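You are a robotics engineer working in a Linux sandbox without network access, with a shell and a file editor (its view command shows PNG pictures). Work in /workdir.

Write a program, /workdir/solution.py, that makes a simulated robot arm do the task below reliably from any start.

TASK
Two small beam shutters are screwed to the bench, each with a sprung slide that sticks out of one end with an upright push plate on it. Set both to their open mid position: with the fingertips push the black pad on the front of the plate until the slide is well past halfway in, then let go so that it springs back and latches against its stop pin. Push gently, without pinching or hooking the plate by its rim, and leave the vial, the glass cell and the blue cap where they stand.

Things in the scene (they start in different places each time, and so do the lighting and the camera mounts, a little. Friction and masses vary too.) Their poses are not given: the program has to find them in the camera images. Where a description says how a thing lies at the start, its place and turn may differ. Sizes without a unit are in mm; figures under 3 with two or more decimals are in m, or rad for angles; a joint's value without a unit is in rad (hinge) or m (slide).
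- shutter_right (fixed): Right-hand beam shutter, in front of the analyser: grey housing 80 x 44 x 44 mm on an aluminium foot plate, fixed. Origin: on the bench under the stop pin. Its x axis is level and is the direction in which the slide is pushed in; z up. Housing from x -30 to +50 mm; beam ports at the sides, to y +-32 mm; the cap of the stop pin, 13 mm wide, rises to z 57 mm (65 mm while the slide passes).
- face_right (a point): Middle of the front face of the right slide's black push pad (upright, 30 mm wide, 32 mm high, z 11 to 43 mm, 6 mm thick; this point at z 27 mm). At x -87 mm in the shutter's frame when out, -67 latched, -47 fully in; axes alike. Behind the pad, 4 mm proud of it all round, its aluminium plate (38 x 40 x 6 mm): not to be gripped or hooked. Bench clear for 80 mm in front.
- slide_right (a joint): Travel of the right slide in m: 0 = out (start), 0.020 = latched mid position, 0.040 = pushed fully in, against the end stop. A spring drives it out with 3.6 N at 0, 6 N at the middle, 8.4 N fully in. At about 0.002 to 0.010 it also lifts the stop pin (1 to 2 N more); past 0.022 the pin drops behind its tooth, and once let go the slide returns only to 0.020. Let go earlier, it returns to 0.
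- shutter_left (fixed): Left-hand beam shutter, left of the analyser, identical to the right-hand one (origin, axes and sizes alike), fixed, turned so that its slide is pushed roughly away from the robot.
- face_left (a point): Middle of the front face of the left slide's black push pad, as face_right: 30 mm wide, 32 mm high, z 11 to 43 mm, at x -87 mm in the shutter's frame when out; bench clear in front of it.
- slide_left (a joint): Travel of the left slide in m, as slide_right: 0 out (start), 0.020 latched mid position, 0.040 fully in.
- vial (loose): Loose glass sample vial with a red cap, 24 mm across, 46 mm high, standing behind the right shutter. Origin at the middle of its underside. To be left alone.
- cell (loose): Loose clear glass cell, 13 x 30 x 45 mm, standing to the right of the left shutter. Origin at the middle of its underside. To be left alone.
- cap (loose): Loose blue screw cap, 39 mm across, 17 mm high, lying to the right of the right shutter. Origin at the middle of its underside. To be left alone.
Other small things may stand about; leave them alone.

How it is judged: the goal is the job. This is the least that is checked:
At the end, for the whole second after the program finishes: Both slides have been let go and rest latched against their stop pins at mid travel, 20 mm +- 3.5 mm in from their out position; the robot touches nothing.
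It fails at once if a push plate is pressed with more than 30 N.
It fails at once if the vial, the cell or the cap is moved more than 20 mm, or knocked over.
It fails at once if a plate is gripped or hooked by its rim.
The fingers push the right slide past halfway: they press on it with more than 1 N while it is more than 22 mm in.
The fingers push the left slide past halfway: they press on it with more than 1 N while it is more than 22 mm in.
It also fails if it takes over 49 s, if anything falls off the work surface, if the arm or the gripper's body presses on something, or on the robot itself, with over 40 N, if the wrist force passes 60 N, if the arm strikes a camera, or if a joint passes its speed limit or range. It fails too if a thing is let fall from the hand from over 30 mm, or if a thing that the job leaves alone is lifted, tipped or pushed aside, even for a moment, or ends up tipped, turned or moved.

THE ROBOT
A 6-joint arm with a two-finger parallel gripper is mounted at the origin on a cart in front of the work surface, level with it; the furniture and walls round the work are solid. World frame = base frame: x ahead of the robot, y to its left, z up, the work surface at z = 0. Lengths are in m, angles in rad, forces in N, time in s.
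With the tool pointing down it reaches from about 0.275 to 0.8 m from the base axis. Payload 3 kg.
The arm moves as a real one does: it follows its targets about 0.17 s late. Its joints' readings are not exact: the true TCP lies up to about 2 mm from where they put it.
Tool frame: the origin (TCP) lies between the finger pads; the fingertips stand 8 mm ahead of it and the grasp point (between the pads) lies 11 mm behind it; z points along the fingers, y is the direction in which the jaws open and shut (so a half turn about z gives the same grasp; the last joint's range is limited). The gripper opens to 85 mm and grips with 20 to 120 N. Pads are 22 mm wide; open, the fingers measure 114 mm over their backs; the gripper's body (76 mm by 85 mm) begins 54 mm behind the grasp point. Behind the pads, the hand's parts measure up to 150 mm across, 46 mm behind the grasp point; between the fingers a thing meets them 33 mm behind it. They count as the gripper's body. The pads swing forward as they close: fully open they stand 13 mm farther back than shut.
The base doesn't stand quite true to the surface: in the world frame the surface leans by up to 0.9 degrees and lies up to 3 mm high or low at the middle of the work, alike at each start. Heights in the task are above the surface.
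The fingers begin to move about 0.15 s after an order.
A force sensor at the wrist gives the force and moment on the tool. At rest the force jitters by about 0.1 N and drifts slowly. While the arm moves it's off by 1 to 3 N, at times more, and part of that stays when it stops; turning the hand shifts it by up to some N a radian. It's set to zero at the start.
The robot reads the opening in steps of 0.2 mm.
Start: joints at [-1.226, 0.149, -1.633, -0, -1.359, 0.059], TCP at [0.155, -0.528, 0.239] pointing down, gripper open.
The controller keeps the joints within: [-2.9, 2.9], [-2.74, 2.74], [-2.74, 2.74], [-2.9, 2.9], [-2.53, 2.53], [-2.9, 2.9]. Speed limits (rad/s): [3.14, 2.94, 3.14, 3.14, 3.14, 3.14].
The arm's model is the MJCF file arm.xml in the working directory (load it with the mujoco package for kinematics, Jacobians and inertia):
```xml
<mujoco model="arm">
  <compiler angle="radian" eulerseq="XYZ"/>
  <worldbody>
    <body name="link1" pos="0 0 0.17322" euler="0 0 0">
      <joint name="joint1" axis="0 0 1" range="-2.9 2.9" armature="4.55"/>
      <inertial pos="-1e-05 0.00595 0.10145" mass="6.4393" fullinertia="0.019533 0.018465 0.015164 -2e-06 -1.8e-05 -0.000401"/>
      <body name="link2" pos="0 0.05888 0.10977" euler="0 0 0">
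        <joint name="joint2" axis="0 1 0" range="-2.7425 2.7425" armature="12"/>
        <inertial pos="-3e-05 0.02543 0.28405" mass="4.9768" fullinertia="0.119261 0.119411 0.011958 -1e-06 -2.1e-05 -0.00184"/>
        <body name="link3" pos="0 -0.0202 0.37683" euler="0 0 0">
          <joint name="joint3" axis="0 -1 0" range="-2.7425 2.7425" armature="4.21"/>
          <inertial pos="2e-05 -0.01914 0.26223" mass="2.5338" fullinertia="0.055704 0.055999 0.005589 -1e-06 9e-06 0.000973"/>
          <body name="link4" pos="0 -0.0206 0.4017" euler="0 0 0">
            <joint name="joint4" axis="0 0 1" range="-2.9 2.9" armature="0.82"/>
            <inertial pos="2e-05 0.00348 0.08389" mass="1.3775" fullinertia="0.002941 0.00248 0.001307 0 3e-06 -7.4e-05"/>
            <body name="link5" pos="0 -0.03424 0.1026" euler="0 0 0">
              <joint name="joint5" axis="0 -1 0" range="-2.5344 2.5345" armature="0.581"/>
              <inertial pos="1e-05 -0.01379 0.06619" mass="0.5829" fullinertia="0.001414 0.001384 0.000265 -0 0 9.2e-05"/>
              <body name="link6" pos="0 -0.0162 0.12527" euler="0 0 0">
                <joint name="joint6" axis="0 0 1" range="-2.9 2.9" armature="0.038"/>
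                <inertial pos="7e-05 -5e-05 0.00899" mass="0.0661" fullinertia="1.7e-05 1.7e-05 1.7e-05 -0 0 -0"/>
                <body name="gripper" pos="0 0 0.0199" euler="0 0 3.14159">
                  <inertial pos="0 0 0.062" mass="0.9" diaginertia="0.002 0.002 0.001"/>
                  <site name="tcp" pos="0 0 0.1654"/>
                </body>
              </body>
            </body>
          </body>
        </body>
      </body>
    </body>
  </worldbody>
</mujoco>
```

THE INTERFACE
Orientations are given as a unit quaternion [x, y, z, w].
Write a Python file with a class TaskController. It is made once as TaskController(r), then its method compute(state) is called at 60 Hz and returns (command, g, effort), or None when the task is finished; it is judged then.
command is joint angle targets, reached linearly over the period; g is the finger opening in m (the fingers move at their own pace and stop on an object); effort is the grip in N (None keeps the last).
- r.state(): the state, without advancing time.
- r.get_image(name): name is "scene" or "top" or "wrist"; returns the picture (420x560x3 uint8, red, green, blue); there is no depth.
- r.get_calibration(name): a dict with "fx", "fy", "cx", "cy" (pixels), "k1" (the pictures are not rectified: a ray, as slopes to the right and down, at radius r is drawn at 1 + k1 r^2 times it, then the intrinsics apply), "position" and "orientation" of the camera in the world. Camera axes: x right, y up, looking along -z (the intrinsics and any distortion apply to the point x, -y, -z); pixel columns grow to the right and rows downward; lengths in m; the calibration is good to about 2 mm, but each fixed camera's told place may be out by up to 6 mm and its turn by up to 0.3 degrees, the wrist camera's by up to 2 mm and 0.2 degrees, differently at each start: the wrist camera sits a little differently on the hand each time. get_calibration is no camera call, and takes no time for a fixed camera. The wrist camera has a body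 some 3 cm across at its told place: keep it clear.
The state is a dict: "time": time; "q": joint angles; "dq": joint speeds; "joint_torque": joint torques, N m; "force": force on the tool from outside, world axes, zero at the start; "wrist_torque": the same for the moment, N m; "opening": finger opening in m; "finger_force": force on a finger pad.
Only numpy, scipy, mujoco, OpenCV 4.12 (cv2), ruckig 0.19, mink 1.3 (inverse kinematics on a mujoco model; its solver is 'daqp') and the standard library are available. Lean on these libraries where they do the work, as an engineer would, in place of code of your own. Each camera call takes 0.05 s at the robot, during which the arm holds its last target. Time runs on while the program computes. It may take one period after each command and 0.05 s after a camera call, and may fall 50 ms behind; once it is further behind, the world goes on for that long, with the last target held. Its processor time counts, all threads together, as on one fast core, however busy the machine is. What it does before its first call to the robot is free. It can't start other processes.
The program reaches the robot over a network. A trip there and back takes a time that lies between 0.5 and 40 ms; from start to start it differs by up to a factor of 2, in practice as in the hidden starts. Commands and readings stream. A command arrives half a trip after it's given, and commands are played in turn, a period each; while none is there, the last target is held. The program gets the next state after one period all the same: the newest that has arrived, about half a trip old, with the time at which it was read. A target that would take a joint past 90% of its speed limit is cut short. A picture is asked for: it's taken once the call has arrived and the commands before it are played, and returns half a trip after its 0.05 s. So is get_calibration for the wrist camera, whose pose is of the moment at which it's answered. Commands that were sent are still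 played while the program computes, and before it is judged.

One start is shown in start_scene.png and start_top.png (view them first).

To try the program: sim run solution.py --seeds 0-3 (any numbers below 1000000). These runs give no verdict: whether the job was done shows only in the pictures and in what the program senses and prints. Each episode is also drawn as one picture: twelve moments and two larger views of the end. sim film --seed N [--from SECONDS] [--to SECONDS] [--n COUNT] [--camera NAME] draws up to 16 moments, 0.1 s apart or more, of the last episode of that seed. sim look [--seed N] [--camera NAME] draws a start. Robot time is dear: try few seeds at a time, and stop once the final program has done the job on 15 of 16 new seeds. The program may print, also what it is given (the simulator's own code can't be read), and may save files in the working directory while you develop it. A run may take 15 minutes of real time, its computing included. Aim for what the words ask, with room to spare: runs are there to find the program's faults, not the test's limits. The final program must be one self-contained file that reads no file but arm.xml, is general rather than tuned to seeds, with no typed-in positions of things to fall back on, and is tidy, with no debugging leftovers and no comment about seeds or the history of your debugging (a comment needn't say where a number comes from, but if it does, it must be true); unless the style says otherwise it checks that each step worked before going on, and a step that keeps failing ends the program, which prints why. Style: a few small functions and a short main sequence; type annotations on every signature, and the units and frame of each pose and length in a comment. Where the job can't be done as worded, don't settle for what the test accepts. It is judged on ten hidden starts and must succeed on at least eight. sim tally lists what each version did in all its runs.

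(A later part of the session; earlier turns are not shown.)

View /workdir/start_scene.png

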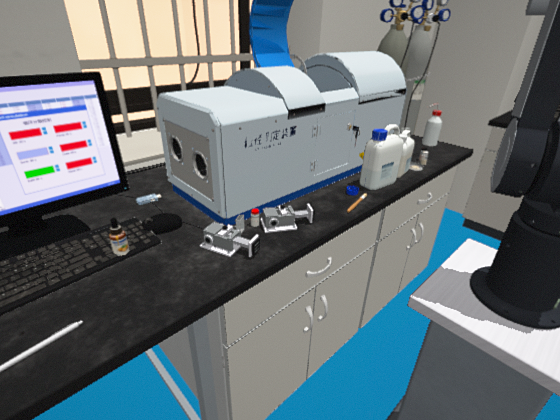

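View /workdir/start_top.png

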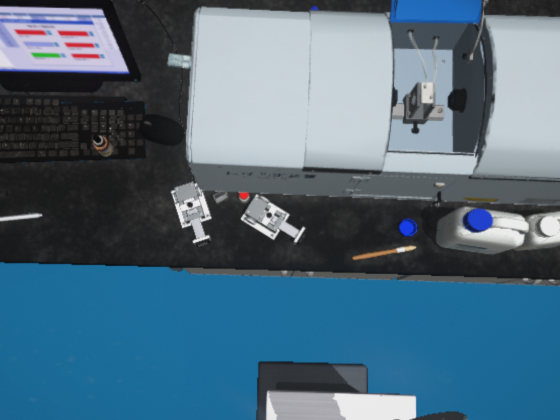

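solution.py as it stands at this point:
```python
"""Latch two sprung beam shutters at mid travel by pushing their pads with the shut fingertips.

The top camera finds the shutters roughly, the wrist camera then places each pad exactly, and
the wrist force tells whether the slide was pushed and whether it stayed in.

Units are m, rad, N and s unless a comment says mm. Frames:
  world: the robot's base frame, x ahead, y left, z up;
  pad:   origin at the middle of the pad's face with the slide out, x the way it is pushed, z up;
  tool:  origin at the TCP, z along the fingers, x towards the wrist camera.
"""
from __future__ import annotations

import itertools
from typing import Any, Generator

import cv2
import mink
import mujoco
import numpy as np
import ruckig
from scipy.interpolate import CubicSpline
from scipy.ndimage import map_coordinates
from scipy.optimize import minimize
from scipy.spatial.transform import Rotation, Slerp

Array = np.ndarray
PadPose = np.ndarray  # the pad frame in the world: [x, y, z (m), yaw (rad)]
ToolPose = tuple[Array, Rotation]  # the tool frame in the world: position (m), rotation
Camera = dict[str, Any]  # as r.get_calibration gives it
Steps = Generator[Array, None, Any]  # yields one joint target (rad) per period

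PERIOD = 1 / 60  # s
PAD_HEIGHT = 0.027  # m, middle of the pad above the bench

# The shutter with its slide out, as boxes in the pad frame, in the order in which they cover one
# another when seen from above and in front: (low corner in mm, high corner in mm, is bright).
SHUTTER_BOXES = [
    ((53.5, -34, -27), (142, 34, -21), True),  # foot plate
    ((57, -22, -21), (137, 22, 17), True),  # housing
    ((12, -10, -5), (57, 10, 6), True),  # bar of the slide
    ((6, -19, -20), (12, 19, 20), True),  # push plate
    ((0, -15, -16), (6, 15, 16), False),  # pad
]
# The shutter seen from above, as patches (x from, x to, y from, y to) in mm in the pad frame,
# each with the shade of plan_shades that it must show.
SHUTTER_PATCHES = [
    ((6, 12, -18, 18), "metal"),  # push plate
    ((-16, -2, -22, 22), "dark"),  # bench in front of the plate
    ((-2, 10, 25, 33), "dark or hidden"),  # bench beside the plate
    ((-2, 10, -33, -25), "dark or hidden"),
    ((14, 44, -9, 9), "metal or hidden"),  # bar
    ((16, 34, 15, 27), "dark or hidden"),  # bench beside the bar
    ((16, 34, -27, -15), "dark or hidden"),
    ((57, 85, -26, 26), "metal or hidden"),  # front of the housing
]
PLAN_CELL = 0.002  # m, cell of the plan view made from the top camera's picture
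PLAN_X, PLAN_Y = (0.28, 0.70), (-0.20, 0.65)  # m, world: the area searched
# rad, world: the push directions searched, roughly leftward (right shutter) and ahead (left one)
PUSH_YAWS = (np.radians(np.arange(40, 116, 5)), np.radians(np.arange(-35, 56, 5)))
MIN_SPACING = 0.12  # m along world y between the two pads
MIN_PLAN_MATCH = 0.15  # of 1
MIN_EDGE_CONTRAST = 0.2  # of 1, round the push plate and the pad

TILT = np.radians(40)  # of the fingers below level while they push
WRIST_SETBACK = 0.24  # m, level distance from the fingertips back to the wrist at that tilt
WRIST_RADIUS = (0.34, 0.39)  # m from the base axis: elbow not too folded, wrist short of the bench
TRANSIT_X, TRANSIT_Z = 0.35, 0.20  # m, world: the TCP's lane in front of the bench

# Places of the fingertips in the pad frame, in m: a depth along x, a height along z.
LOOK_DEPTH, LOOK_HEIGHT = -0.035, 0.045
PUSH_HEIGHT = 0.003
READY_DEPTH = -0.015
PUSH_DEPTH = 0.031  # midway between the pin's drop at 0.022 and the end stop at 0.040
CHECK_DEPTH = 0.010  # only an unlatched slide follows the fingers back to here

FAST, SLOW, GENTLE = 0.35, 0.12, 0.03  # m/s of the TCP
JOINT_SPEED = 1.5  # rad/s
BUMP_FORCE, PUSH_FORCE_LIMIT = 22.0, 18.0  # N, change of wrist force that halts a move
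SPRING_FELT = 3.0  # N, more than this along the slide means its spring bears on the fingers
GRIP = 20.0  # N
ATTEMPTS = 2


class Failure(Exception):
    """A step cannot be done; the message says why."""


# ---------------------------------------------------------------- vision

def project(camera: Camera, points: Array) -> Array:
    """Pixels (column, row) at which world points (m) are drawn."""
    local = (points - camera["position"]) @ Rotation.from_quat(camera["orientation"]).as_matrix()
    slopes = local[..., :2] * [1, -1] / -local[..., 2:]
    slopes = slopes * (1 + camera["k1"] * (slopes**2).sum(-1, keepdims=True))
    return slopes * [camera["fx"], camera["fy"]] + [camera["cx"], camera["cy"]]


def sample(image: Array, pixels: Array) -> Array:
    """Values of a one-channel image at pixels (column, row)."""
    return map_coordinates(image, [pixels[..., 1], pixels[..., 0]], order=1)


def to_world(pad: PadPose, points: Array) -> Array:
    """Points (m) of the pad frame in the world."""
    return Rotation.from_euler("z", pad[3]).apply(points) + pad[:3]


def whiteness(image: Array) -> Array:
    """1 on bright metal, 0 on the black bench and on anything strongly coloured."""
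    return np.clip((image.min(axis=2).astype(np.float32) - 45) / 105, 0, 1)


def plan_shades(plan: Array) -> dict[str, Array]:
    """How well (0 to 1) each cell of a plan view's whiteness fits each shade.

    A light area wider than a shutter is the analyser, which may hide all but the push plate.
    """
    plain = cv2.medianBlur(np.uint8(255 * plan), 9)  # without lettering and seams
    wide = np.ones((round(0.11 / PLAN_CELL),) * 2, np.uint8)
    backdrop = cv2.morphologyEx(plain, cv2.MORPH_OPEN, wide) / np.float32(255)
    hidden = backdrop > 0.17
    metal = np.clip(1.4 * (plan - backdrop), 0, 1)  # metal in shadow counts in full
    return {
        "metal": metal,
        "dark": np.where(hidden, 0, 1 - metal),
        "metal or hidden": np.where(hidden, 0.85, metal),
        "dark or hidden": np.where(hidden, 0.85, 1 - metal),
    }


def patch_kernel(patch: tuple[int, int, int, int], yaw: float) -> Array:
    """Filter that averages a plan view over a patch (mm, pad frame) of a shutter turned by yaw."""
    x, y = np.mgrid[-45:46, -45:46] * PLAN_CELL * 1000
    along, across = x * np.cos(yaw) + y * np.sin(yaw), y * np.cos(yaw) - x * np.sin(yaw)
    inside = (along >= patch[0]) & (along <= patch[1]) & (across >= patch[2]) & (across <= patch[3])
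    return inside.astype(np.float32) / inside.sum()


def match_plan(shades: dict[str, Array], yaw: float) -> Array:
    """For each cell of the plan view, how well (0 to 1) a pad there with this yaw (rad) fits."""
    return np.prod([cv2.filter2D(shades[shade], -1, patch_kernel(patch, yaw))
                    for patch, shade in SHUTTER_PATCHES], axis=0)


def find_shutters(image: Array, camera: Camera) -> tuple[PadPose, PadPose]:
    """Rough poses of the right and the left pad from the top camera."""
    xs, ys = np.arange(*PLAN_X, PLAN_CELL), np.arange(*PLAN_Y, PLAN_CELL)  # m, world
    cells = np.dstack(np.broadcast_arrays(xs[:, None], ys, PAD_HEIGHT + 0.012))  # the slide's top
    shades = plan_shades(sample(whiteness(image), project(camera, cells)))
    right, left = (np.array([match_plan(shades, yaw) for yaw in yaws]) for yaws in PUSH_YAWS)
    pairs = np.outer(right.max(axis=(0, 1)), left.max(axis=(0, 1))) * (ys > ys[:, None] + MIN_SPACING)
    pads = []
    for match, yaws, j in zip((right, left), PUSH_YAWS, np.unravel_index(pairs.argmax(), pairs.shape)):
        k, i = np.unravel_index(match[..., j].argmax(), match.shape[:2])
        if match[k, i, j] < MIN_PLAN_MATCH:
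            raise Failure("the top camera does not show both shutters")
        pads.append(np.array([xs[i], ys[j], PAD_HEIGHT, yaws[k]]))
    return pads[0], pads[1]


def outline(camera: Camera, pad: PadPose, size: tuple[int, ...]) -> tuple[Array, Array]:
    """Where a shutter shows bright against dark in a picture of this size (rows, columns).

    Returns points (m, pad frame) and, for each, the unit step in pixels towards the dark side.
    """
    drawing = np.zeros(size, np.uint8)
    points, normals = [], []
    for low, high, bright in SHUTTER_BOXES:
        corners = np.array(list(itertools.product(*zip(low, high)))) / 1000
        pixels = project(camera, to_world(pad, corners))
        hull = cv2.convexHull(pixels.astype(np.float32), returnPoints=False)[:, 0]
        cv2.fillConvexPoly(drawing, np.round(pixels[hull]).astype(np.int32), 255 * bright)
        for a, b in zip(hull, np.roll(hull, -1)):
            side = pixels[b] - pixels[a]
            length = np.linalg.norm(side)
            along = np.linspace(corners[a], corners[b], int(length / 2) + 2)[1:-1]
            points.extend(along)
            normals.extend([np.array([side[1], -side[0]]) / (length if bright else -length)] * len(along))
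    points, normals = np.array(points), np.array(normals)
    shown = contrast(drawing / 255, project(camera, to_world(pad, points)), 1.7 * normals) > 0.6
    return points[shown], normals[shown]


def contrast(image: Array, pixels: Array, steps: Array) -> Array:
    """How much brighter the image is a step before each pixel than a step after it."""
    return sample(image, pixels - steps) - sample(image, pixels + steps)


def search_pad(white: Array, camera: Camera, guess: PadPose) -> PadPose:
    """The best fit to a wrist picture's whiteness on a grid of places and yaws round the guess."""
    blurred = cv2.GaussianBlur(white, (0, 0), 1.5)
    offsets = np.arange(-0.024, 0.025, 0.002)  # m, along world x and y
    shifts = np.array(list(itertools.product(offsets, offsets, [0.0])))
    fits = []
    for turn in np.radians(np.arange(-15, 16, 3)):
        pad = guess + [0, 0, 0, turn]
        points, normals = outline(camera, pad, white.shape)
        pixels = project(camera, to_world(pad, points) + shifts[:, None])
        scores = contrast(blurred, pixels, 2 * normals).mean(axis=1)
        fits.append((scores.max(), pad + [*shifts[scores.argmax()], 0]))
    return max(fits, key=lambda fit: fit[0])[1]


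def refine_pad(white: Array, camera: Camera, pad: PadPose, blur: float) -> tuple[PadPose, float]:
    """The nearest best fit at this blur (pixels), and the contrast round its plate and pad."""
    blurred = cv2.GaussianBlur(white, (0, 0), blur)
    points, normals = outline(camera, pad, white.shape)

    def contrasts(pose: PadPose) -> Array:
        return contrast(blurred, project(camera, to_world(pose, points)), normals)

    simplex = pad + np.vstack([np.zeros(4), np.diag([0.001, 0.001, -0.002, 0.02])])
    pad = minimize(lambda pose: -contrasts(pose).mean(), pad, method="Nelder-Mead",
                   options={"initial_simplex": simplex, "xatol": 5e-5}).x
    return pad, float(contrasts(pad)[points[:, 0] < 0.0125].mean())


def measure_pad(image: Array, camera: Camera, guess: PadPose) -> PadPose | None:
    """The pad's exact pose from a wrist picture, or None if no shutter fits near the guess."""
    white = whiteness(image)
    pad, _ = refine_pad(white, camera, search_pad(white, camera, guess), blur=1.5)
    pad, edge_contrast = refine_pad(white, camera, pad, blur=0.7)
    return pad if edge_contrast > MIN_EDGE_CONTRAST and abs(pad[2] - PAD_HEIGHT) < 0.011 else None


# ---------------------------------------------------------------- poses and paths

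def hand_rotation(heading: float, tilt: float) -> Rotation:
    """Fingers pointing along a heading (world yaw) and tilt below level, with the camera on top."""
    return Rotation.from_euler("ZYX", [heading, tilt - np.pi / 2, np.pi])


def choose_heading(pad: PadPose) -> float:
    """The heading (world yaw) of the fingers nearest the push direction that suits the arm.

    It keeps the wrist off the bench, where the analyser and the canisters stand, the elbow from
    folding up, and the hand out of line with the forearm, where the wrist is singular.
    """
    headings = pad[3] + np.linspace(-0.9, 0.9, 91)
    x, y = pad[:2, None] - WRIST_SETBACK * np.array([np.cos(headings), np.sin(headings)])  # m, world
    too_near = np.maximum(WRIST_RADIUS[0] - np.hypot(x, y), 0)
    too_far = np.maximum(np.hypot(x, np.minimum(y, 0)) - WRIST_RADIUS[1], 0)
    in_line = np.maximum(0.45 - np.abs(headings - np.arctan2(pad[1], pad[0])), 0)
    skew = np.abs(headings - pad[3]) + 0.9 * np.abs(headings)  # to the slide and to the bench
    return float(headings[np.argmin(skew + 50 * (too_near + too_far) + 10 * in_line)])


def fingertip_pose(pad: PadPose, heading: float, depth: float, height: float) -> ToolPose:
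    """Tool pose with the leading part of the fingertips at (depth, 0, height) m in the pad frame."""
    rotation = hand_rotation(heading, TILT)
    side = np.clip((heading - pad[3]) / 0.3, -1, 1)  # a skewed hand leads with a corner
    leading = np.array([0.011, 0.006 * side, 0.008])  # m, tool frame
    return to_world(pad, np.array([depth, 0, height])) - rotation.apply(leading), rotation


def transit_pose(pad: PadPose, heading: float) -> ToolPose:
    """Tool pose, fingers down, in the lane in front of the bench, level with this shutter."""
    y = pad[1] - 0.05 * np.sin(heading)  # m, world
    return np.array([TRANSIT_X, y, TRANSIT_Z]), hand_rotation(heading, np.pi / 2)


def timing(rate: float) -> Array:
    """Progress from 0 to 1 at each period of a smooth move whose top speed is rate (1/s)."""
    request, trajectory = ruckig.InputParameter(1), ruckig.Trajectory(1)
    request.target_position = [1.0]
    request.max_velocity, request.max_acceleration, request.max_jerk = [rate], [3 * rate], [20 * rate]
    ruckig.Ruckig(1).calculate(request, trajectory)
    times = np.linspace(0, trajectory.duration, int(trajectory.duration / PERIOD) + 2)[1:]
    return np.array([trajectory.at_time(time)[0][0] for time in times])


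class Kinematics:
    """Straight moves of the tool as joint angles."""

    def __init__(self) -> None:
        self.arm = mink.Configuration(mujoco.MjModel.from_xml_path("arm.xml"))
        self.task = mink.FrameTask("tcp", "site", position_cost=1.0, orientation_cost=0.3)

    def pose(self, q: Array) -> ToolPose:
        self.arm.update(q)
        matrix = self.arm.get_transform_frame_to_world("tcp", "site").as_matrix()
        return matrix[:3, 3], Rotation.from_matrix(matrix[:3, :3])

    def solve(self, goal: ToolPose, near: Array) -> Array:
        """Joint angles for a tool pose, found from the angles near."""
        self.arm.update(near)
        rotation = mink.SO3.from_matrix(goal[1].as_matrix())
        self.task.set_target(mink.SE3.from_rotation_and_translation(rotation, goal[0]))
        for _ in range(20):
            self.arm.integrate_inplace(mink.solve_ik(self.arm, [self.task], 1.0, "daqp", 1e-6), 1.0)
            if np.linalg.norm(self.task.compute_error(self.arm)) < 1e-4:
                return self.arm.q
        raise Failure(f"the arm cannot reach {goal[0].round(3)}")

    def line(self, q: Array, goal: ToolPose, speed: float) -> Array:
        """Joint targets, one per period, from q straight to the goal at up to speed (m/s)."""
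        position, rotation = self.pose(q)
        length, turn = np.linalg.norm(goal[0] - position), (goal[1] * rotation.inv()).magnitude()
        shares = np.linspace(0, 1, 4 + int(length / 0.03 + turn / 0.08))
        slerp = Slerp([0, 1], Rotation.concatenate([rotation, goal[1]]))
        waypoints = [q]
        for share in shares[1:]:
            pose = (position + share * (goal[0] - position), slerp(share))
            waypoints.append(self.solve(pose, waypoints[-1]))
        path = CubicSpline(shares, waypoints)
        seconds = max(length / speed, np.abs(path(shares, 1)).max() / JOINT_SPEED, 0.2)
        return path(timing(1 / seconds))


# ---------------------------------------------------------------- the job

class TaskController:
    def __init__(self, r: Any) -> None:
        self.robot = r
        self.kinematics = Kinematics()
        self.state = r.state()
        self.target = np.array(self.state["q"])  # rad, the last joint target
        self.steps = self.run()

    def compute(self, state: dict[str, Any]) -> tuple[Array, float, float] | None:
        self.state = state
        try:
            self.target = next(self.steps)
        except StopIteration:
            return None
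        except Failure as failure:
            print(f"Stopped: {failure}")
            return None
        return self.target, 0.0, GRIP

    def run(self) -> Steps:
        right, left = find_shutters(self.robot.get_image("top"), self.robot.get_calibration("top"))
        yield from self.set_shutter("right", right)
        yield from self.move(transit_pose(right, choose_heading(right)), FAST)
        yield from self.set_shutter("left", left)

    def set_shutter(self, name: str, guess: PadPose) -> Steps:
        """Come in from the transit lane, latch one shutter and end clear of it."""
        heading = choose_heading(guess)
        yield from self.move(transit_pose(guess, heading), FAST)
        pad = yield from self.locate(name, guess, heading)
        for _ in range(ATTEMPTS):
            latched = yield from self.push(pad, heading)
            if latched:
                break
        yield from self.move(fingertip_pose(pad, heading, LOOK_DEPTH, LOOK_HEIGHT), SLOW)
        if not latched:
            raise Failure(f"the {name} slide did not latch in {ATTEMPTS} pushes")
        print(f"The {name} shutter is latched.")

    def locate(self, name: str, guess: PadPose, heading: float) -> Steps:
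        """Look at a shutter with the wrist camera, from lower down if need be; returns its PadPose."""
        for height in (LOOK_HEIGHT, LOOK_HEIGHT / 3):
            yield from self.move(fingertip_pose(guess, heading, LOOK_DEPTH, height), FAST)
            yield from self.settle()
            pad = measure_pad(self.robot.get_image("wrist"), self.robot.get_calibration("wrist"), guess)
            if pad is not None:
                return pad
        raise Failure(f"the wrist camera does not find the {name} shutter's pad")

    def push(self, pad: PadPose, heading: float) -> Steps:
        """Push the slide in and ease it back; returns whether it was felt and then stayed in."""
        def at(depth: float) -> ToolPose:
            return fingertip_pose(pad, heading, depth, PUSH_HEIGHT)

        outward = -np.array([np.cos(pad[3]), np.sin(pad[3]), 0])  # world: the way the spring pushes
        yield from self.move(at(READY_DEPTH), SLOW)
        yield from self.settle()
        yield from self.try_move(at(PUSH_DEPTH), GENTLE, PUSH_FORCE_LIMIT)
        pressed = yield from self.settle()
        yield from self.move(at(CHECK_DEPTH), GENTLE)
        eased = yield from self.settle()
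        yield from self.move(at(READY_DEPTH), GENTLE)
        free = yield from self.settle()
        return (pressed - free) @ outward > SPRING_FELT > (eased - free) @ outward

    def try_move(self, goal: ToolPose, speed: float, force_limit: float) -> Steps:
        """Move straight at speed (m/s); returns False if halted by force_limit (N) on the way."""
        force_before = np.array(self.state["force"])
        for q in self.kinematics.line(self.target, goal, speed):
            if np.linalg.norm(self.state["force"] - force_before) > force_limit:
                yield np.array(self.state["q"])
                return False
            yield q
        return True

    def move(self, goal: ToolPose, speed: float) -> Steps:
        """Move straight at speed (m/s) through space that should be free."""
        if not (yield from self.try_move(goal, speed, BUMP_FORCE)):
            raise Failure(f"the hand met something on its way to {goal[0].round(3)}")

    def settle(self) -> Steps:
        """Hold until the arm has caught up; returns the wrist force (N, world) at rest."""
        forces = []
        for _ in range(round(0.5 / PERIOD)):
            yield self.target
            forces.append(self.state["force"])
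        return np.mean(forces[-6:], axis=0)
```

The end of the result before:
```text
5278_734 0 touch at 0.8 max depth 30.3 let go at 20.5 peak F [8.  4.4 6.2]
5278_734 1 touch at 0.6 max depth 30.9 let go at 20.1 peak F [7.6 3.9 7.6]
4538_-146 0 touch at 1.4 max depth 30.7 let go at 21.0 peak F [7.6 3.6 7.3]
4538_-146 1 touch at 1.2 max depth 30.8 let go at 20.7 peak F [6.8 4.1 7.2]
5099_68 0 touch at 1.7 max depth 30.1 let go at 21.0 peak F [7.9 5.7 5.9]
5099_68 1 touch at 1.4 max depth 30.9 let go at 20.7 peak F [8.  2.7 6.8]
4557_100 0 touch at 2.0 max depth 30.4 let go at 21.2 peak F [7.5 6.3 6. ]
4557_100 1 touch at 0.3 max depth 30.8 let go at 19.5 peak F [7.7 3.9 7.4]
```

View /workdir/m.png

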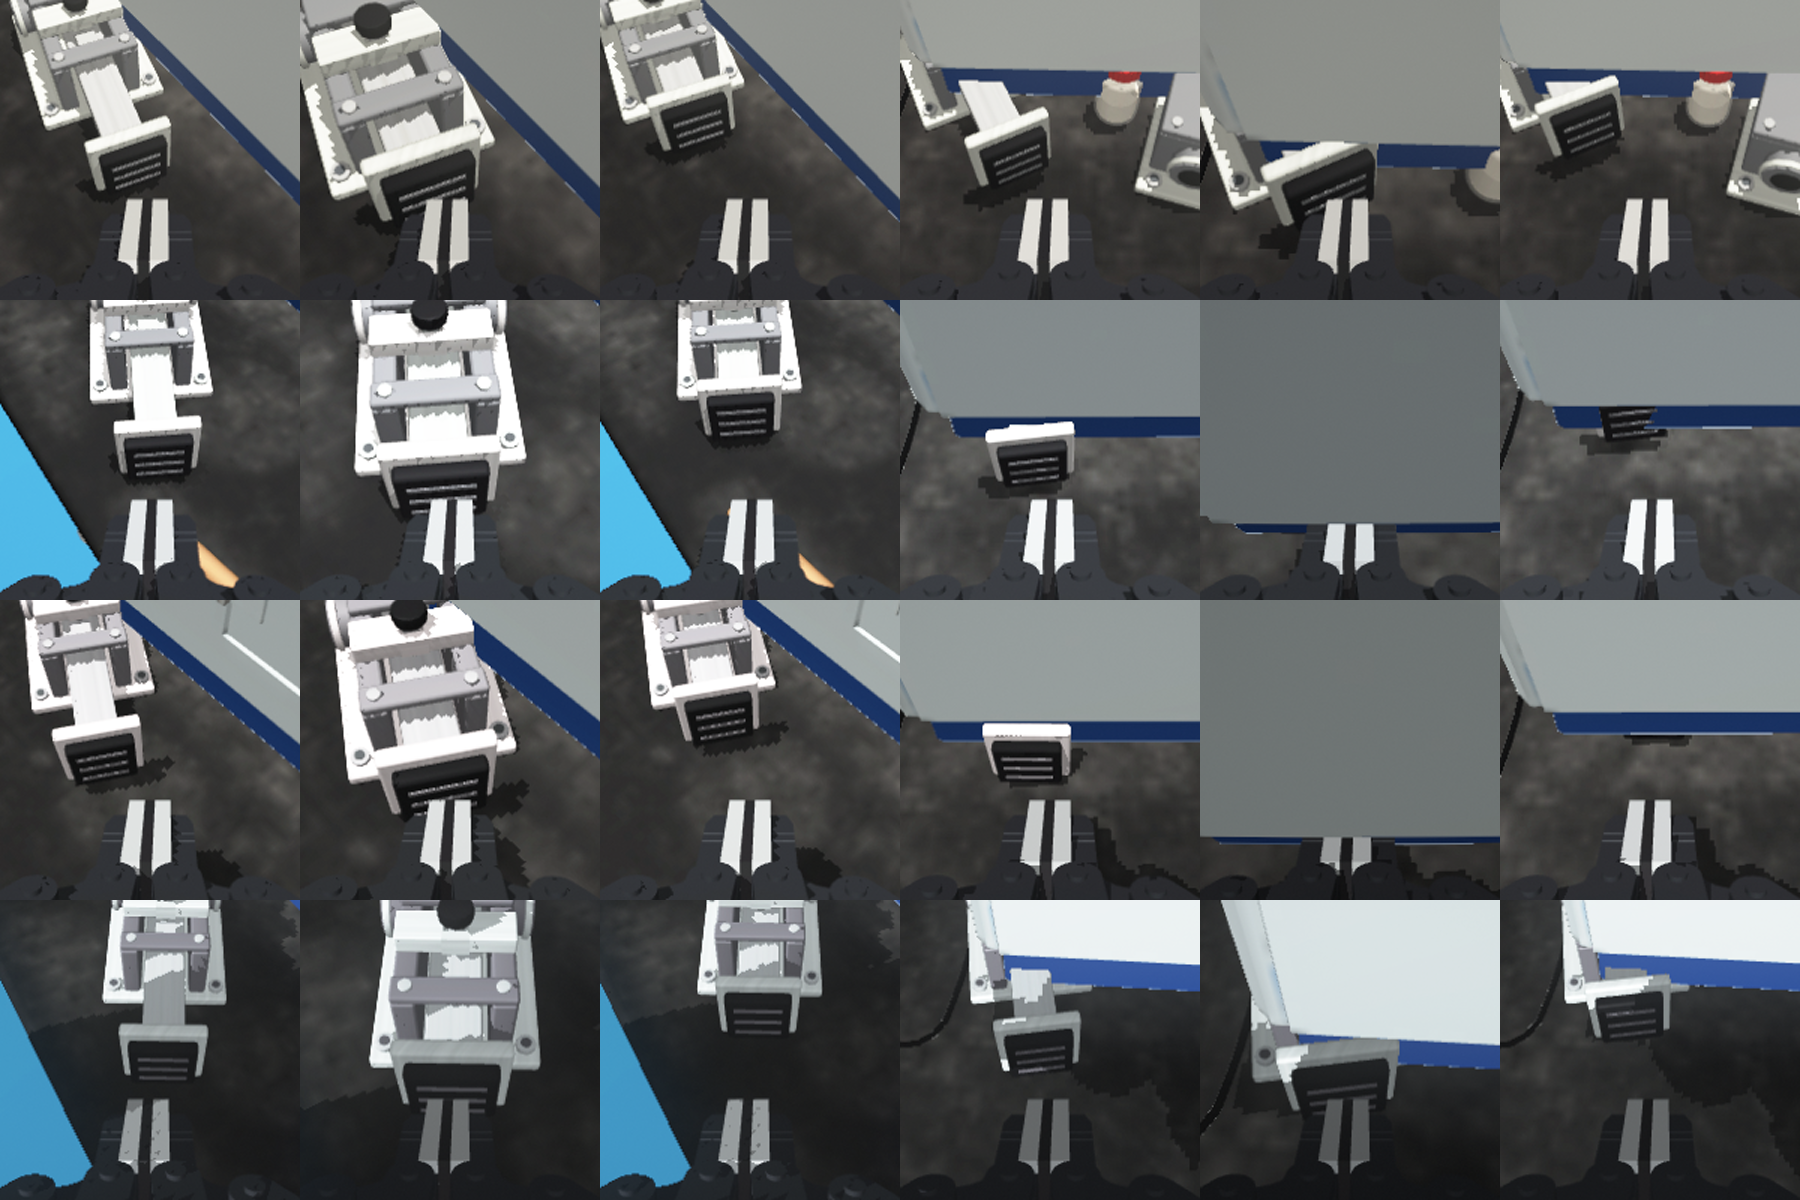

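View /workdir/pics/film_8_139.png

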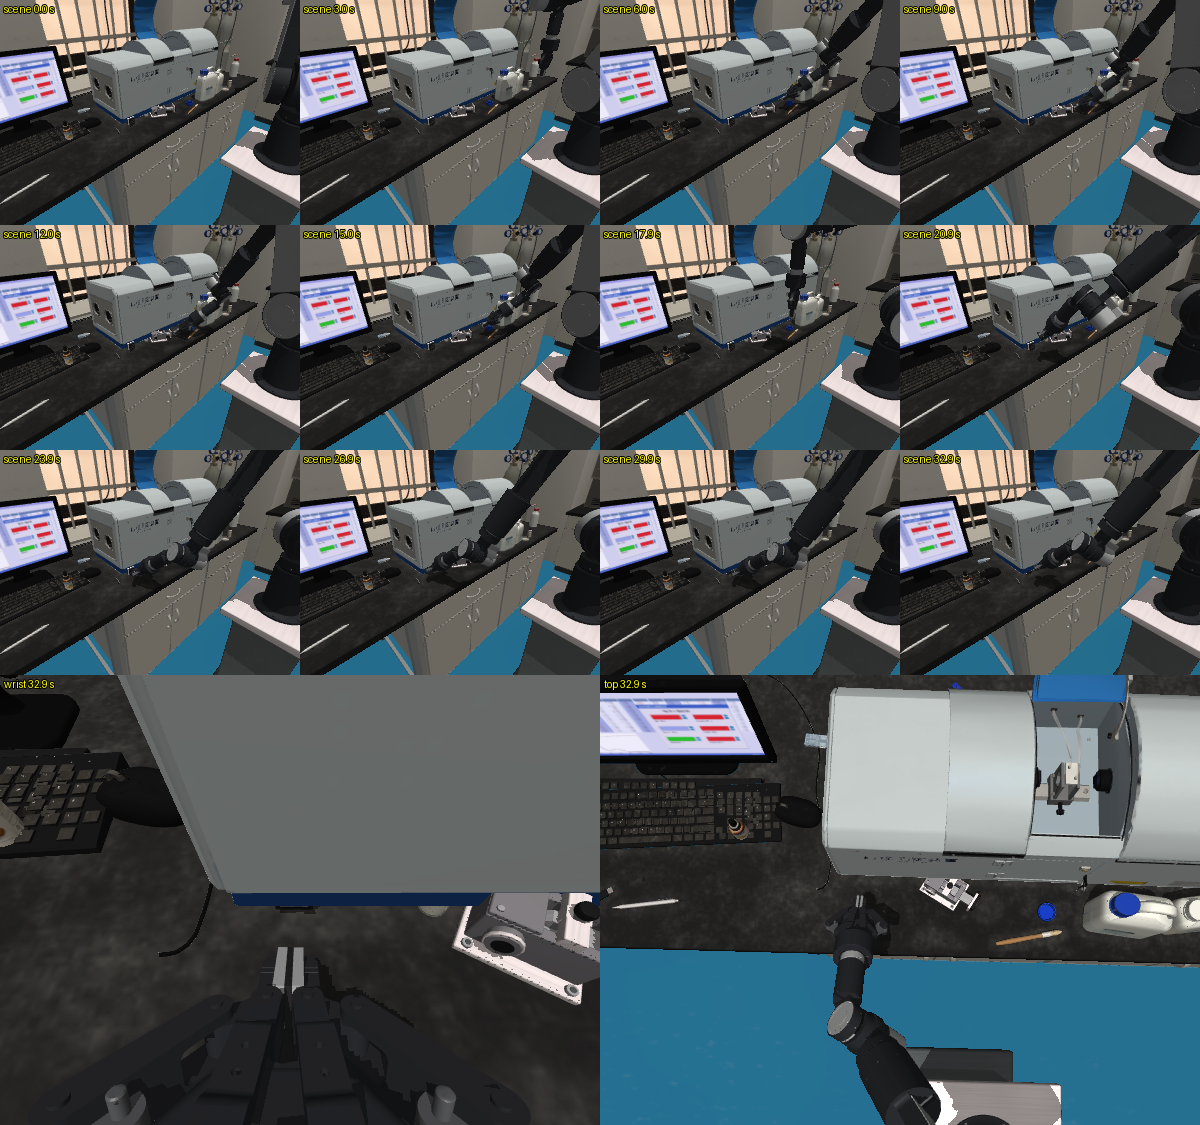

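```bash
cd /workdir; python - <<'E'
import glob,pickle
from solution import *
K=Kinematics()
for f in glob.glob('data/run_*.pkl'):
    log,pics,pads=pickle.load(open(f,'rb'));F=np.array([l[2] for l in log]);ph=np.array([l[3] is not None for l in log])
    d=np.linalg.norm(F[30:]-F[:-30],axis=1)
    print(f,'0.5s change free %.1f push %.1f'%(d[~ph[30:]].max(),d[ph[30:]].max()),'abs free %.1f'%np.linalg.norm(F[~ph],axis=1).max())
    p,r=K.pose(log[-1][1]);print('   tip px',project(pics[-1][1],p+r.apply([[.011,0,.008]])).round(1), 'seen row',[i for i in range(240,290) if pics[-1][0][i,255:285].min(1).max()>95][:1])
a=cv2.imread('pics/film_8_101.png')[675:,600:];b=cv2.resize(cv2.imread('pics/look_22.png'),(600,450))
cv2.imwrite('m.png',cv2.resize(np.vstack([b[170:320,180:520],a[170:320,180:520]]),None,fx=3.5,fy=3.5,interpolation=cv2.INTER_CUBIC))
E
sim film --seed 101 --from 8 --to 13 --n 6 --camera wrist
```

View /workdir/m.png

```text
data/run_4557_100.pkl 0.5s change free 3.6 push 10.8 abs free 3.8
   tip px [[270.7 258.7]] seen row [264]
data/run_4538_-146.pkl 0.5s change free 5.1 push 10.9 abs free 8.1
   tip px [[270.8 258.7]] seen row [240]
data/run_5278_734.pkl 0.5s change free 5.5 push 10.4 abs free 10.3
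   tip px [[270.7 258.7]] seen row [262]
data/run_5099_68.pkl 0.5s change free 3.6 push 9.7 abs free 8.7
   tip px [[270.7 258.8]] seen row [263]
data/run_4431_816.pkl 0.5s change free 3.6 push 9.6 abs free 5.1
   tip px [[270.7 258.8]] seen row [263]
picture: /workdir/pics/part_0_101.png
```

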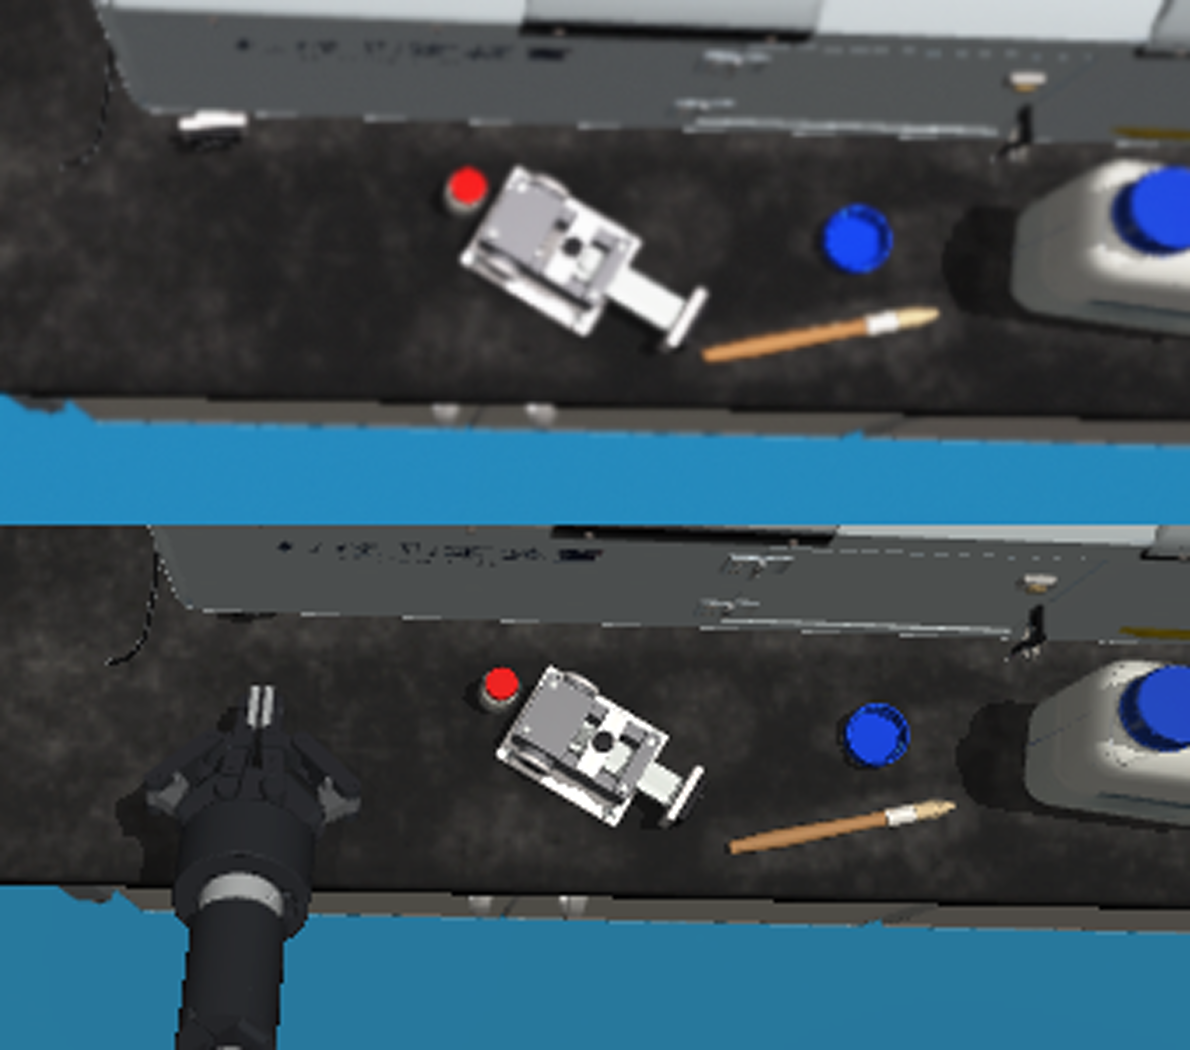

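```bash
cd /workdir; python - <<'E'
s=open('solution.py').read()
def rep(a,b):
    global s
    assert s.count(a)==1,a
    s=s.replace(a,b)
rep("import itertools\n","import itertools\nfrom collections import deque\n")
rep("PUSH_HEIGHT = 0.003","PUSH_HEIGHT = 0.005  # above the middle, as the tilted fingertips' lower edge hangs 0.017 below")
rep("PUSH_DEPTH = 0.031  # midway between","PUSH_DEPTH = 0.032  # about midway between")
rep("BUMP_FORCE, PUSH_FORCE_LIMIT = 22.0, 18.0  # N, change of wrist force that halts a move","SETTLE_PERIODS = 30\nBUMP_FORCE = 17.0  # N, a change of wrist force within SETTLE_PERIODS that halts a move")
rep('''    fits = []
''','''    pads, scores = [], []
''')
rep('''        scores = contrast(blurred, pixels, 2 * normals).mean(axis=1)
        fits.append((scores.max(), pad + [*shifts[scores.argmax()], 0]))
    return max(fits, key=lambda fit: fit[0])[1]
''','''        scores.extend(contrast(blurred, pixels, 2 * normals).mean(axis=1))
        pads.extend(pad + np.pad(shifts, ((0, 0), (0, 1))))
    return pads[np.argmax(scores)]
''')
rep('''    simplex = pad +''','''    def misfit(pose: PadPose) -> float:
        return -contrasts(pose).mean()

    simplex = pad +''')
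rep('''minimize(lambda pose: -contrasts(pose).mean(), pad, method="Nelder-Mead",
                   options={"initial_simplex": simplex, "xatol": 5e-5}).x
    return pad, float(contrasts(pad)[points[:, 0] < 0.0125].mean())''','''minimize(misfit, pad, method="Nelder-Mead",
                   options={"initial_simplex": simplex, "xatol": 5e-5}).x
    on_plate = points[:, 0] < 0.0125  # m, pad frame
    return pad, float(contrasts(pad)[on_plate].mean())''')
rep('''    return pad if edge_contrast > MIN_EDGE_CONTRAST and abs(pad[2] - PAD_HEIGHT) < 0.011 else None''','''    fits = edge_contrast > MIN_EDGE_CONTRAST and abs(pad[2] - PAD_HEIGHT) < MAX_HEIGHT_ERROR
    return pad if fits else None''')
rep("round the push plate and the pad\n","round the push plate and the pad\nMAX_HEIGHT_ERROR = 0.012  # m, of a measured pad from PAD_HEIGHT\n")
rep('''            along = np.linspace(corners[a], corners[b], int(length / 2) + 2)[1:-1]
            points.extend(along)
            normals.extend([np.array([side[1], -side[0]]) / (length if bright else -length)] * len(along))
''','''            outward = np.array([side[1], -side[0]]) / length
            along = np.linspace(corners[a], corners[b], int(length / 2) + 2)[1:-1]
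            points.extend(along)
            normals.extend([outward if bright else -outward] * len(along))
''')
rep('''    def pose(self, q: Array) -> ToolPose:
''','''    def pose(self, q: Array) -> ToolPose:
        """The tool pose at joint angles q (rad)."""
''')
a=s.index('class TaskController')
s=s[:a]+'''class TaskController:
    """Plays the job, written as generators of joint targets, one period at a time."""

    def __init__(self, r: Any) -> None:
        self.robot = r
        self.kinematics = Kinematics()
        self.state = r.state()
        self.forces: deque[Array] = deque(maxlen=SETTLE_PERIODS)  # N, world: the latest readings
        self.target = np.array(self.state["q"])  # rad, the last joint target
        self.steps = self.run()

    def compute(self, state: dict[str, Any]) -> tuple[Array, float, float] | None:
        self.state = state
        self.forces.append(np.array(state["force"]))
        try:
            self.target = next(self.steps)
        except StopIteration:
            return None
        except Failure as failure:
            print(f"Stopped: {failure}.")
            return None
        return self.target, 0.0, GRIP  # the fingers stay shut throughout

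    def run(self) -> Steps:
        """The main sequence."""
        right, left = find_shutters(self.robot.get_image("top"), self.robot.get_calibration("top"))
        yield from self.set_shutter("right", right)
        yield from self.move(transit_pose(right, choose_heading(right)), FAST)
        yield from self.set_shutter("left", left)
        yield from self.settle()

    def set_shutter(self, name: str, guess: PadPose) -> Steps:
        """Come in from the transit lane, latch one shutter and end clear of it."""
        heading = choose_heading(guess)
        yield from self.move(transit_pose(guess, heading), FAST)
        if self.state["opening"] > SHUT_OPENING:
            raise Failure("the fingers did not shut")
        pad = yield from self.locate(name, guess, heading)
        for _ in range(ATTEMPTS):
            pressed, eased = yield from self.push(pad, heading)
            latched = pressed > SPRING_FELT > eased
            print(f"{name} slide: {pressed:.1f} N pushed in, {eased:.1f} N eased back, {latched=}")
            if latched:
                break
        yield from self.move(fingertip_pose(pad, heading, LOOK_DEPTH, LOOK_HEIGHT), SLOW)
        if not latched:
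            raise Failure(f"the {name} slide did not latch in {ATTEMPTS} pushes")

    def locate(self, name: str, guess: PadPose, heading: float) -> Steps:
        """Look with the wrist camera, again from lower down if need be; returns the PadPose."""
        for height in (LOOK_HEIGHT, LOOK_HEIGHT / 3):
            yield from self.move(fingertip_pose(guess, heading, LOOK_DEPTH, height), FAST)
            yield from self.settle()
            image = self.robot.get_image("wrist")
            pad = measure_pad(image, self.robot.get_calibration("wrist"), guess)
            if pad is not None:
                return pad
        raise Failure(f"the wrist camera does not find the {name} shutter's pad")

    def push(self, pad: PadPose, heading: float) -> Steps:
        """Push the slide in and ease it back.

        Returns the spring's force (N) on the fingers at PUSH_DEPTH and then at CHECK_DEPTH.
        """
        ready, deep, check = (fingertip_pose(pad, heading, depth, PUSH_HEIGHT)
                              for depth in (READY_DEPTH, PUSH_DEPTH, CHECK_DEPTH))
        yield from self.move(ready, SLOW)
        yield from self.settle()
        yield from self.try_move(deep, GENTLE)  # a bump ends it early; the forces tell the outcome
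        pressed = yield from self.settle()
        yield from self.move(check, GENTLE)
        eased = yield from self.settle()
        yield from self.move(ready, GENTLE)
        free = yield from self.settle()
        inward = np.array([np.cos(pad[3]), np.sin(pad[3]), 0])  # world
        return float((free - pressed) @ inward), float((free - eased) @ inward)

    def try_move(self, goal: ToolPose, speed: float) -> Steps:
        """Move straight at speed (m/s); returns False if a bump halted the arm on the way."""
        for q in self.kinematics.line(self.target, goal, speed):
            if np.linalg.norm(self.forces[-1] - self.forces[0]) > BUMP_FORCE:
                yield np.array(self.state["q"])
                return False
            yield q
        return True

    def move(self, goal: ToolPose, speed: float) -> Steps:
        """Move straight at speed (m/s) through space that should be free."""
        if not (yield from self.try_move(goal, speed)):
            raise Failure(f"the hand met something on its way to {goal[0].round(3)}")

    def settle(self) -> Steps:
        """Hold until the arm has caught up; returns the wrist force (N, world) at rest."""
        for _ in range(SETTLE_PERIODS):
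            yield self.target
        if np.abs(self.state["q"] - self.target).max() > JOINT_TOLERANCE:
            raise Failure("the arm did not reach its target")
        return np.mean(list(self.forces)[-6:], axis=0)
'''
rep("GRIP = 20.0  # N\n","GRIP = 20.0  # N\nSHUT_OPENING = 0.004  # m, the most that counts as shut\n")
rep("JOINT_SPEED = 1.5  # rad/s\n","JOINT_SPEED = 1.5  # rad/s\nJOINT_TOLERANCE = 0.05  # rad, between a settled joint and its target\n")
rep("Units are m, rad, N and s unless a comment says mm. Frames:","Units are m, rad, N and s unless a comment says mm. A heading or yaw is a turn about world z.\nFrames:")
open('solution.py','w').write(s)
E
sed -n 1,250p solution.py; awk 'length>104' solution.py; sim run solution.py --seeds 2000-2003
```

```text
"""Latch two sprung beam shutters at mid travel by pushing their pads with the shut fingertips.

The top camera finds the shutters roughly, the wrist camera then places each pad exactly, and
the wrist force tells whether the slide was pushed and whether it stayed in.

Units are m, rad, N and s unless a comment says mm. A heading or yaw is a turn about world z.
Frames:
  world: the robot's base frame, x ahead, y left, z up;
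  pad:   origin at the middle of the pad's face with the slide out, x the way it is pushed, z up;
  tool:  origin at the TCP, z along the fingers, x towards the wrist camera.
"""
from __future__ import annotations

import itertools
from collections import deque
from typing import Any, Generator

import cv2
import mink
import mujoco
import numpy as np
import ruckig
from scipy.interpolate import CubicSpline
from scipy.ndimage import map_coordinates
from scipy.optimize import minimize
from scipy.spatial.transform import Rotation, Slerp

Array = np.ndarray
PadPose = np.ndarray  # the pad frame in the world: [x, y, z (m), yaw (rad)]
ToolPose = tuple[Array, Rotation]  # the tool frame in the world: position (m), rotation
Camera = dict[str, Any]  # as r.get_calibration gives it
Steps = Generator[Array, None, Any]  # yields one joint target (rad) per period

PERIOD = 1 / 60  # s
PAD_HEIGHT = 0.027  # m, middle of the pad above the bench

# The shutter with its slide out, as boxes in the pad frame, in the order in which they cover one
# another when seen from above and in front: (low corner in mm, high corner in mm, is bright).
SHUTTER_BOXES = [
    ((53.5, -34, -27), (142, 34, -21), True),  # foot plate
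    ((57, -22, -21), (137, 22, 17), True),  # housing
    ((12, -10, -5), (57, 10, 6), True),  # bar of the slide
    ((6, -19, -20), (12, 19, 20), True),  # push plate
    ((0, -15, -16), (6, 15, 16), False),  # pad
]
# The shutter seen from above, as patches (x from, x to, y from, y to) in mm in the pad frame,
# each with the shade of plan_shades that it must show.
SHUTTER_PATCHES = [
    ((6, 12, -18, 18), "metal"),  # push plate
    ((-16, -2, -22, 22), "dark"),  # bench in front of the plate
    ((-2, 10, 25, 33), "dark or hidden"),  # bench beside the plate
    ((-2, 10, -33, -25), "dark or hidden"),
    ((14, 44, -9, 9), "metal or hidden"),  # bar
    ((16, 34, 15, 27), "dark or hidden"),  # bench beside the bar
    ((16, 34, -27, -15), "dark or hidden"),
    ((57, 85, -26, 26), "metal or hidden"),  # front of the housing
]
PLAN_CELL = 0.002  # m, cell of the plan view made from the top camera's picture
PLAN_X, PLAN_Y = (0.28, 0.70), (-0.20, 0.65)  # m, world: the area searched
# rad, world: the push directions searched, roughly leftward (right shutter) and ahead (left one)
PUSH_YAWS = (np.radians(np.arange(40, 116, 5)), np.radians(np.arange(-35, 56, 5)))
MIN_SPACING = 0.12  # m along world y between the two pads
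MIN_PLAN_MATCH = 0.15  # of 1
MIN_EDGE_CONTRAST = 0.2  # of 1, round the push plate and the pad
MAX_HEIGHT_ERROR = 0.012  # m, of a measured pad from PAD_HEIGHT

TILT = np.radians(40)  # of the fingers below level while they push
WRIST_SETBACK = 0.24  # m, level distance from the fingertips back to the wrist at that tilt
WRIST_RADIUS = (0.34, 0.39)  # m from the base axis: elbow not too folded, wrist short of the bench
TRANSIT_X, TRANSIT_Z = 0.35, 0.20  # m, world: the TCP's lane in front of the bench

# Places of the fingertips in the pad frame, in m: a depth along x, a height along z.
LOOK_DEPTH, LOOK_HEIGHT = -0.035, 0.045
PUSH_HEIGHT = 0.005  # above the middle, as the tilted fingertips' lower edge hangs 0.017 below
READY_DEPTH = -0.015
PUSH_DEPTH = 0.032  # about midway between the pin's drop at 0.022 and the end stop at 0.040
CHECK_DEPTH = 0.010  # only an unlatched slide follows the fingers back to here

FAST, SLOW, GENTLE = 0.35, 0.12, 0.03  # m/s of the TCP
JOINT_SPEED = 1.5  # rad/s
JOINT_TOLERANCE = 0.05  # rad, between a settled joint and its target
SETTLE_PERIODS = 30
BUMP_FORCE = 17.0  # N, a change of wrist force within SETTLE_PERIODS that halts a move
SPRING_FELT = 3.0  # N, more than this along the slide means its spring bears on the fingers
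GRIP = 20.0  # N
SHUT_OPENING = 0.004  # m, the most that counts as shut
ATTEMPTS = 2


class Failure(Exception):
    """A step cannot be done; the message says why."""


# ---------------------------------------------------------------- vision

def project(camera: Camera, points: Array) -> Array:
    """Pixels (column, row) at which world points (m) are drawn."""
    local = (points - camera["position"]) @ Rotation.from_quat(camera["orientation"]).as_matrix()
    slopes = local[..., :2] * [1, -1] / -local[..., 2:]
    slopes = slopes * (1 + camera["k1"] * (slopes**2).sum(-1, keepdims=True))
    return slopes * [camera["fx"], camera["fy"]] + [camera["cx"], camera["cy"]]


def sample(image: Array, pixels: Array) -> Array:
    """Values of a one-channel image at pixels (column, row)."""
    return map_coordinates(image, [pixels[..., 1], pixels[..., 0]], order=1)


def to_world(pad: PadPose, points: Array) -> Array:
    """Points (m) of the pad frame in the world."""
    return Rotation.from_euler("z", pad[3]).apply(points) + pad[:3]


def whiteness(image: Array) -> Array:
    """1 on bright metal, 0 on the black bench and on anything strongly coloured."""
    return np.clip((image.min(axis=2).astype(np.float32) - 45) / 105, 0, 1)


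def plan_shades(plan: Array) -> dict[str, Array]:
    """How well (0 to 1) each cell of a plan view's whiteness fits each shade.

    A light area wider than a shutter is the analyser, which may hide all but the push plate.
    """
    plain = cv2.medianBlur(np.uint8(255 * plan), 9)  # without lettering and seams
    wide = np.ones((round(0.11 / PLAN_CELL),) * 2, np.uint8)
    backdrop = cv2.morphologyEx(plain, cv2.MORPH_OPEN, wide) / np.float32(255)
    hidden = backdrop > 0.17
    metal = np.clip(1.4 * (plan - backdrop), 0, 1)  # metal in shadow counts in full
    return {
        "metal": metal,
        "dark": np.where(hidden, 0, 1 - metal),
        "metal or hidden": np.where(hidden, 0.85, metal),
        "dark or hidden": np.where(hidden, 0.85, 1 - metal),
    }


def patch_kernel(patch: tuple[int, int, int, int], yaw: float) -> Array:
    """Filter that averages a plan view over a patch (mm, pad frame) of a shutter turned by yaw."""
    x, y = np.mgrid[-45:46, -45:46] * PLAN_CELL * 1000
    along, across = x * np.cos(yaw) + y * np.sin(yaw), y * np.cos(yaw) - x * np.sin(yaw)
    inside = (along >= patch[0]) & (along <= patch[1]) & (across >= patch[2]) & (across <= patch[3])
    return inside.astype(np.float32) / inside.sum()


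def match_plan(shades: dict[str, Array], yaw: float) -> Array:
    """For each cell of the plan view, how well (0 to 1) a pad there with this yaw (rad) fits."""
    return np.prod([cv2.filter2D(shades[shade], -1, patch_kernel(patch, yaw))
                    for patch, shade in SHUTTER_PATCHES], axis=0)


def find_shutters(image: Array, camera: Camera) -> tuple[PadPose, PadPose]:
    """Rough poses of the right and the left pad from the top camera."""
    xs, ys = np.arange(*PLAN_X, PLAN_CELL), np.arange(*PLAN_Y, PLAN_CELL)  # m, world
    cells = np.dstack(np.broadcast_arrays(xs[:, None], ys, PAD_HEIGHT + 0.012))  # the slide's top
    shades = plan_shades(sample(whiteness(image), project(camera, cells)))
    right, left = (np.array([match_plan(shades, yaw) for yaw in yaws]) for yaws in PUSH_YAWS)
    pairs = np.outer(right.max(axis=(0, 1)), left.max(axis=(0, 1))) * (ys > ys[:, None] + MIN_SPACING)
    pads = []
    for match, yaws, j in zip((right, left), PUSH_YAWS, np.unravel_index(pairs.argmax(), pairs.shape)):
        k, i = np.unravel_index(match[..., j].argmax(), match.shape[:2])
        if match[k, i, j] < MIN_PLAN_MATCH:
            raise Failure("the top camera does not show both shutters")
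        pads.append(np.array([xs[i], ys[j], PAD_HEIGHT, yaws[k]]))
    return pads[0], pads[1]


def outline(camera: Camera, pad: PadPose, size: tuple[int, ...]) -> tuple[Array, Array]:
    """Where a shutter shows bright against dark in a picture of this size (rows, columns).

    Returns points (m, pad frame) and, for each, the unit step in pixels towards the dark side.
    """
    drawing = np.zeros(size, np.uint8)
    points, normals = [], []
    for low, high, bright in SHUTTER_BOXES:
        corners = np.array(list(itertools.product(*zip(low, high)))) / 1000
        pixels = project(camera, to_world(pad, corners))
        hull = cv2.convexHull(pixels.astype(np.float32), returnPoints=False)[:, 0]
        cv2.fillConvexPoly(drawing, np.round(pixels[hull]).astype(np.int32), 255 * bright)
        for a, b in zip(hull, np.roll(hull, -1)):
            side = pixels[b] - pixels[a]
            length = np.linalg.norm(side)
            outward = np.array([side[1], -side[0]]) / length
            along = np.linspace(corners[a], corners[b], int(length / 2) + 2)[1:-1]
            points.extend(along)
            normals.extend([outward if bright else -outward] * len(along))
    points, normals = np.array(points), np.array(normals)
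    shown = contrast(drawing / 255, project(camera, to_world(pad, points)), 1.7 * normals) > 0.6
    return points[shown], normals[shown]


def contrast(image: Array, pixels: Array, steps: Array) -> Array:
    """How much brighter the image is a step before each pixel than a step after it."""
    return sample(image, pixels - steps) - sample(image, pixels + steps)


def search_pad(white: Array, camera: Camera, guess: PadPose) -> PadPose:
    """The best fit to a wrist picture's whiteness on a grid of places and yaws round the guess."""
    blurred = cv2.GaussianBlur(white, (0, 0), 1.5)
    offsets = np.arange(-0.024, 0.025, 0.002)  # m, along world x and y
    shifts = np.array(list(itertools.product(offsets, offsets, [0.0])))
    pads, scores = [], []
    for turn in np.radians(np.arange(-15, 16, 3)):
        pad = guess + [0, 0, 0, turn]
        points, normals = outline(camera, pad, white.shape)
        pixels = project(camera, to_world(pad, points) + shifts[:, None])
        scores.extend(contrast(blurred, pixels, 2 * normals).mean(axis=1))
        pads.extend(pad + np.pad(shifts, ((0, 0), (0, 1))))
    return pads[np.argmax(scores)]


def refine_pad(white: Array, camera: Camera, pad: PadPose, blur: float) -> tuple[PadPose, float]:
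    """The nearest best fit at this blur (pixels), and the contrast round its plate and pad."""
    blurred = cv2.GaussianBlur(white, (0, 0), blur)
    points, normals = outline(camera, pad, white.shape)

    def contrasts(pose: PadPose) -> Array:
        return contrast(blurred, project(camera, to_world(pose, points)), normals)

    def misfit(pose: PadPose) -> float:
        return -contrasts(pose).mean()

    simplex = pad + np.vstack([np.zeros(4), np.diag([0.001, 0.001, -0.002, 0.02])])
    pad = minimize(misfit, pad, method="Nelder-Mead",
                   options={"initial_simplex": simplex, "xatol": 5e-5}).x
    on_plate = points[:, 0] < 0.0125  # m, pad frame
    return pad, float(contrasts(pad)[on_plate].mean())


def measure_pad(image: Array, camera: Camera, guess: PadPose) -> PadPose | None:
    """The pad's exact pose from a wrist picture, or None if no shutter fits near the guess."""
    white = whiteness(image)
    pad, _ = refine_pad(white, camera, search_pad(white, camera, guess), blur=1.5)
    pad, edge_contrast = refine_pad(white, camera, pad, blur=0.7)
    fits = edge_contrast > MIN_EDGE_CONTRAST and abs(pad[2] - PAD_HEIGHT) < MAX_HEIGHT_ERROR
    return pad if fits else None


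# ---------------------------------------------------------------- poses and paths

def hand_rotation(heading: float, tilt: float) -> Rotation:
    """Fingers pointing along a heading (world yaw) and tilt below level, with the camera on top."""
    return Rotation.from_euler("ZYX", [heading, tilt - np.pi / 2, np.pi])


def choose_heading(pad: PadPose) -> float:
    """The heading (world yaw) of the fingers nearest the push direction that suits the arm.

    It keeps the wrist off the bench, where the analyser and the canisters stand, the elbow from
    folding up, and the hand out of line with the forearm, where the wrist is singular.
    """
seed 2000: ran (32.46 s, 2.1 s of it while the program computed)
  peaks (forces smoothed over 0.04 s; joint_speed as a share of its limit): {'wrist_N': 9.34, 'joint_speed': 0.47}
  printed:
    right slide: 7.8 N pushed in, 0.4 N eased back, latched=True
    left slide: 7.7 N pushed in, 0.6 N eased back, latched=True
seed 2001: ran (32.61 s, 2.11 s of it while the program computed)
  peaks (forces smoothed over 0.04 s; joint_speed as a share of its limit): {'wrist_N': 9.33, 'joint_speed': 0.47}
  printed:
    right slide: 7.2 N pushed in, -0.4 N eased back, latched=True
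    left slide: 7.6 N pushed in, 0.5 N eased back, latched=True
seed 2002: ran (32.07 s, 2.12 s of it while the program computed)
  peaks (forces smoothed over 0.04 s; joint_speed as a share of its limit): {'wrist_N': 9.33, 'joint_speed': 0.47}
  printed:
    right slide: 7.6 N pushed in, 0.2 N eased back, latched=True
    left slide: 7.8 N pushed in, 0.2 N eased back, latched=True
seed 2003: ran (31.7 s, 2.05 s of it while the program computed)
  peaks (forces smoothed over 0.04 s; joint_speed as a share of its limit): {'wrist_N': 9.55, 'joint_speed': 0.46}
  printed:
    right slide: 8.1 N pushed in, 0.4 N eased back, latched=True
    left slide: 7.7 N pushed in, 0.3 N eased back, latched=True
seed 2000 drawn, picture: /workdir/pics/film_12_2000.png
seed 2001 drawn, picture: /workdir/pics/film_12_2001.png
seed 2002 drawn, picture: /workdir/pics/film_12_2002.png
seed 2003 drawn, picture: /workdir/pics/film_12_2003.png
4 run
```

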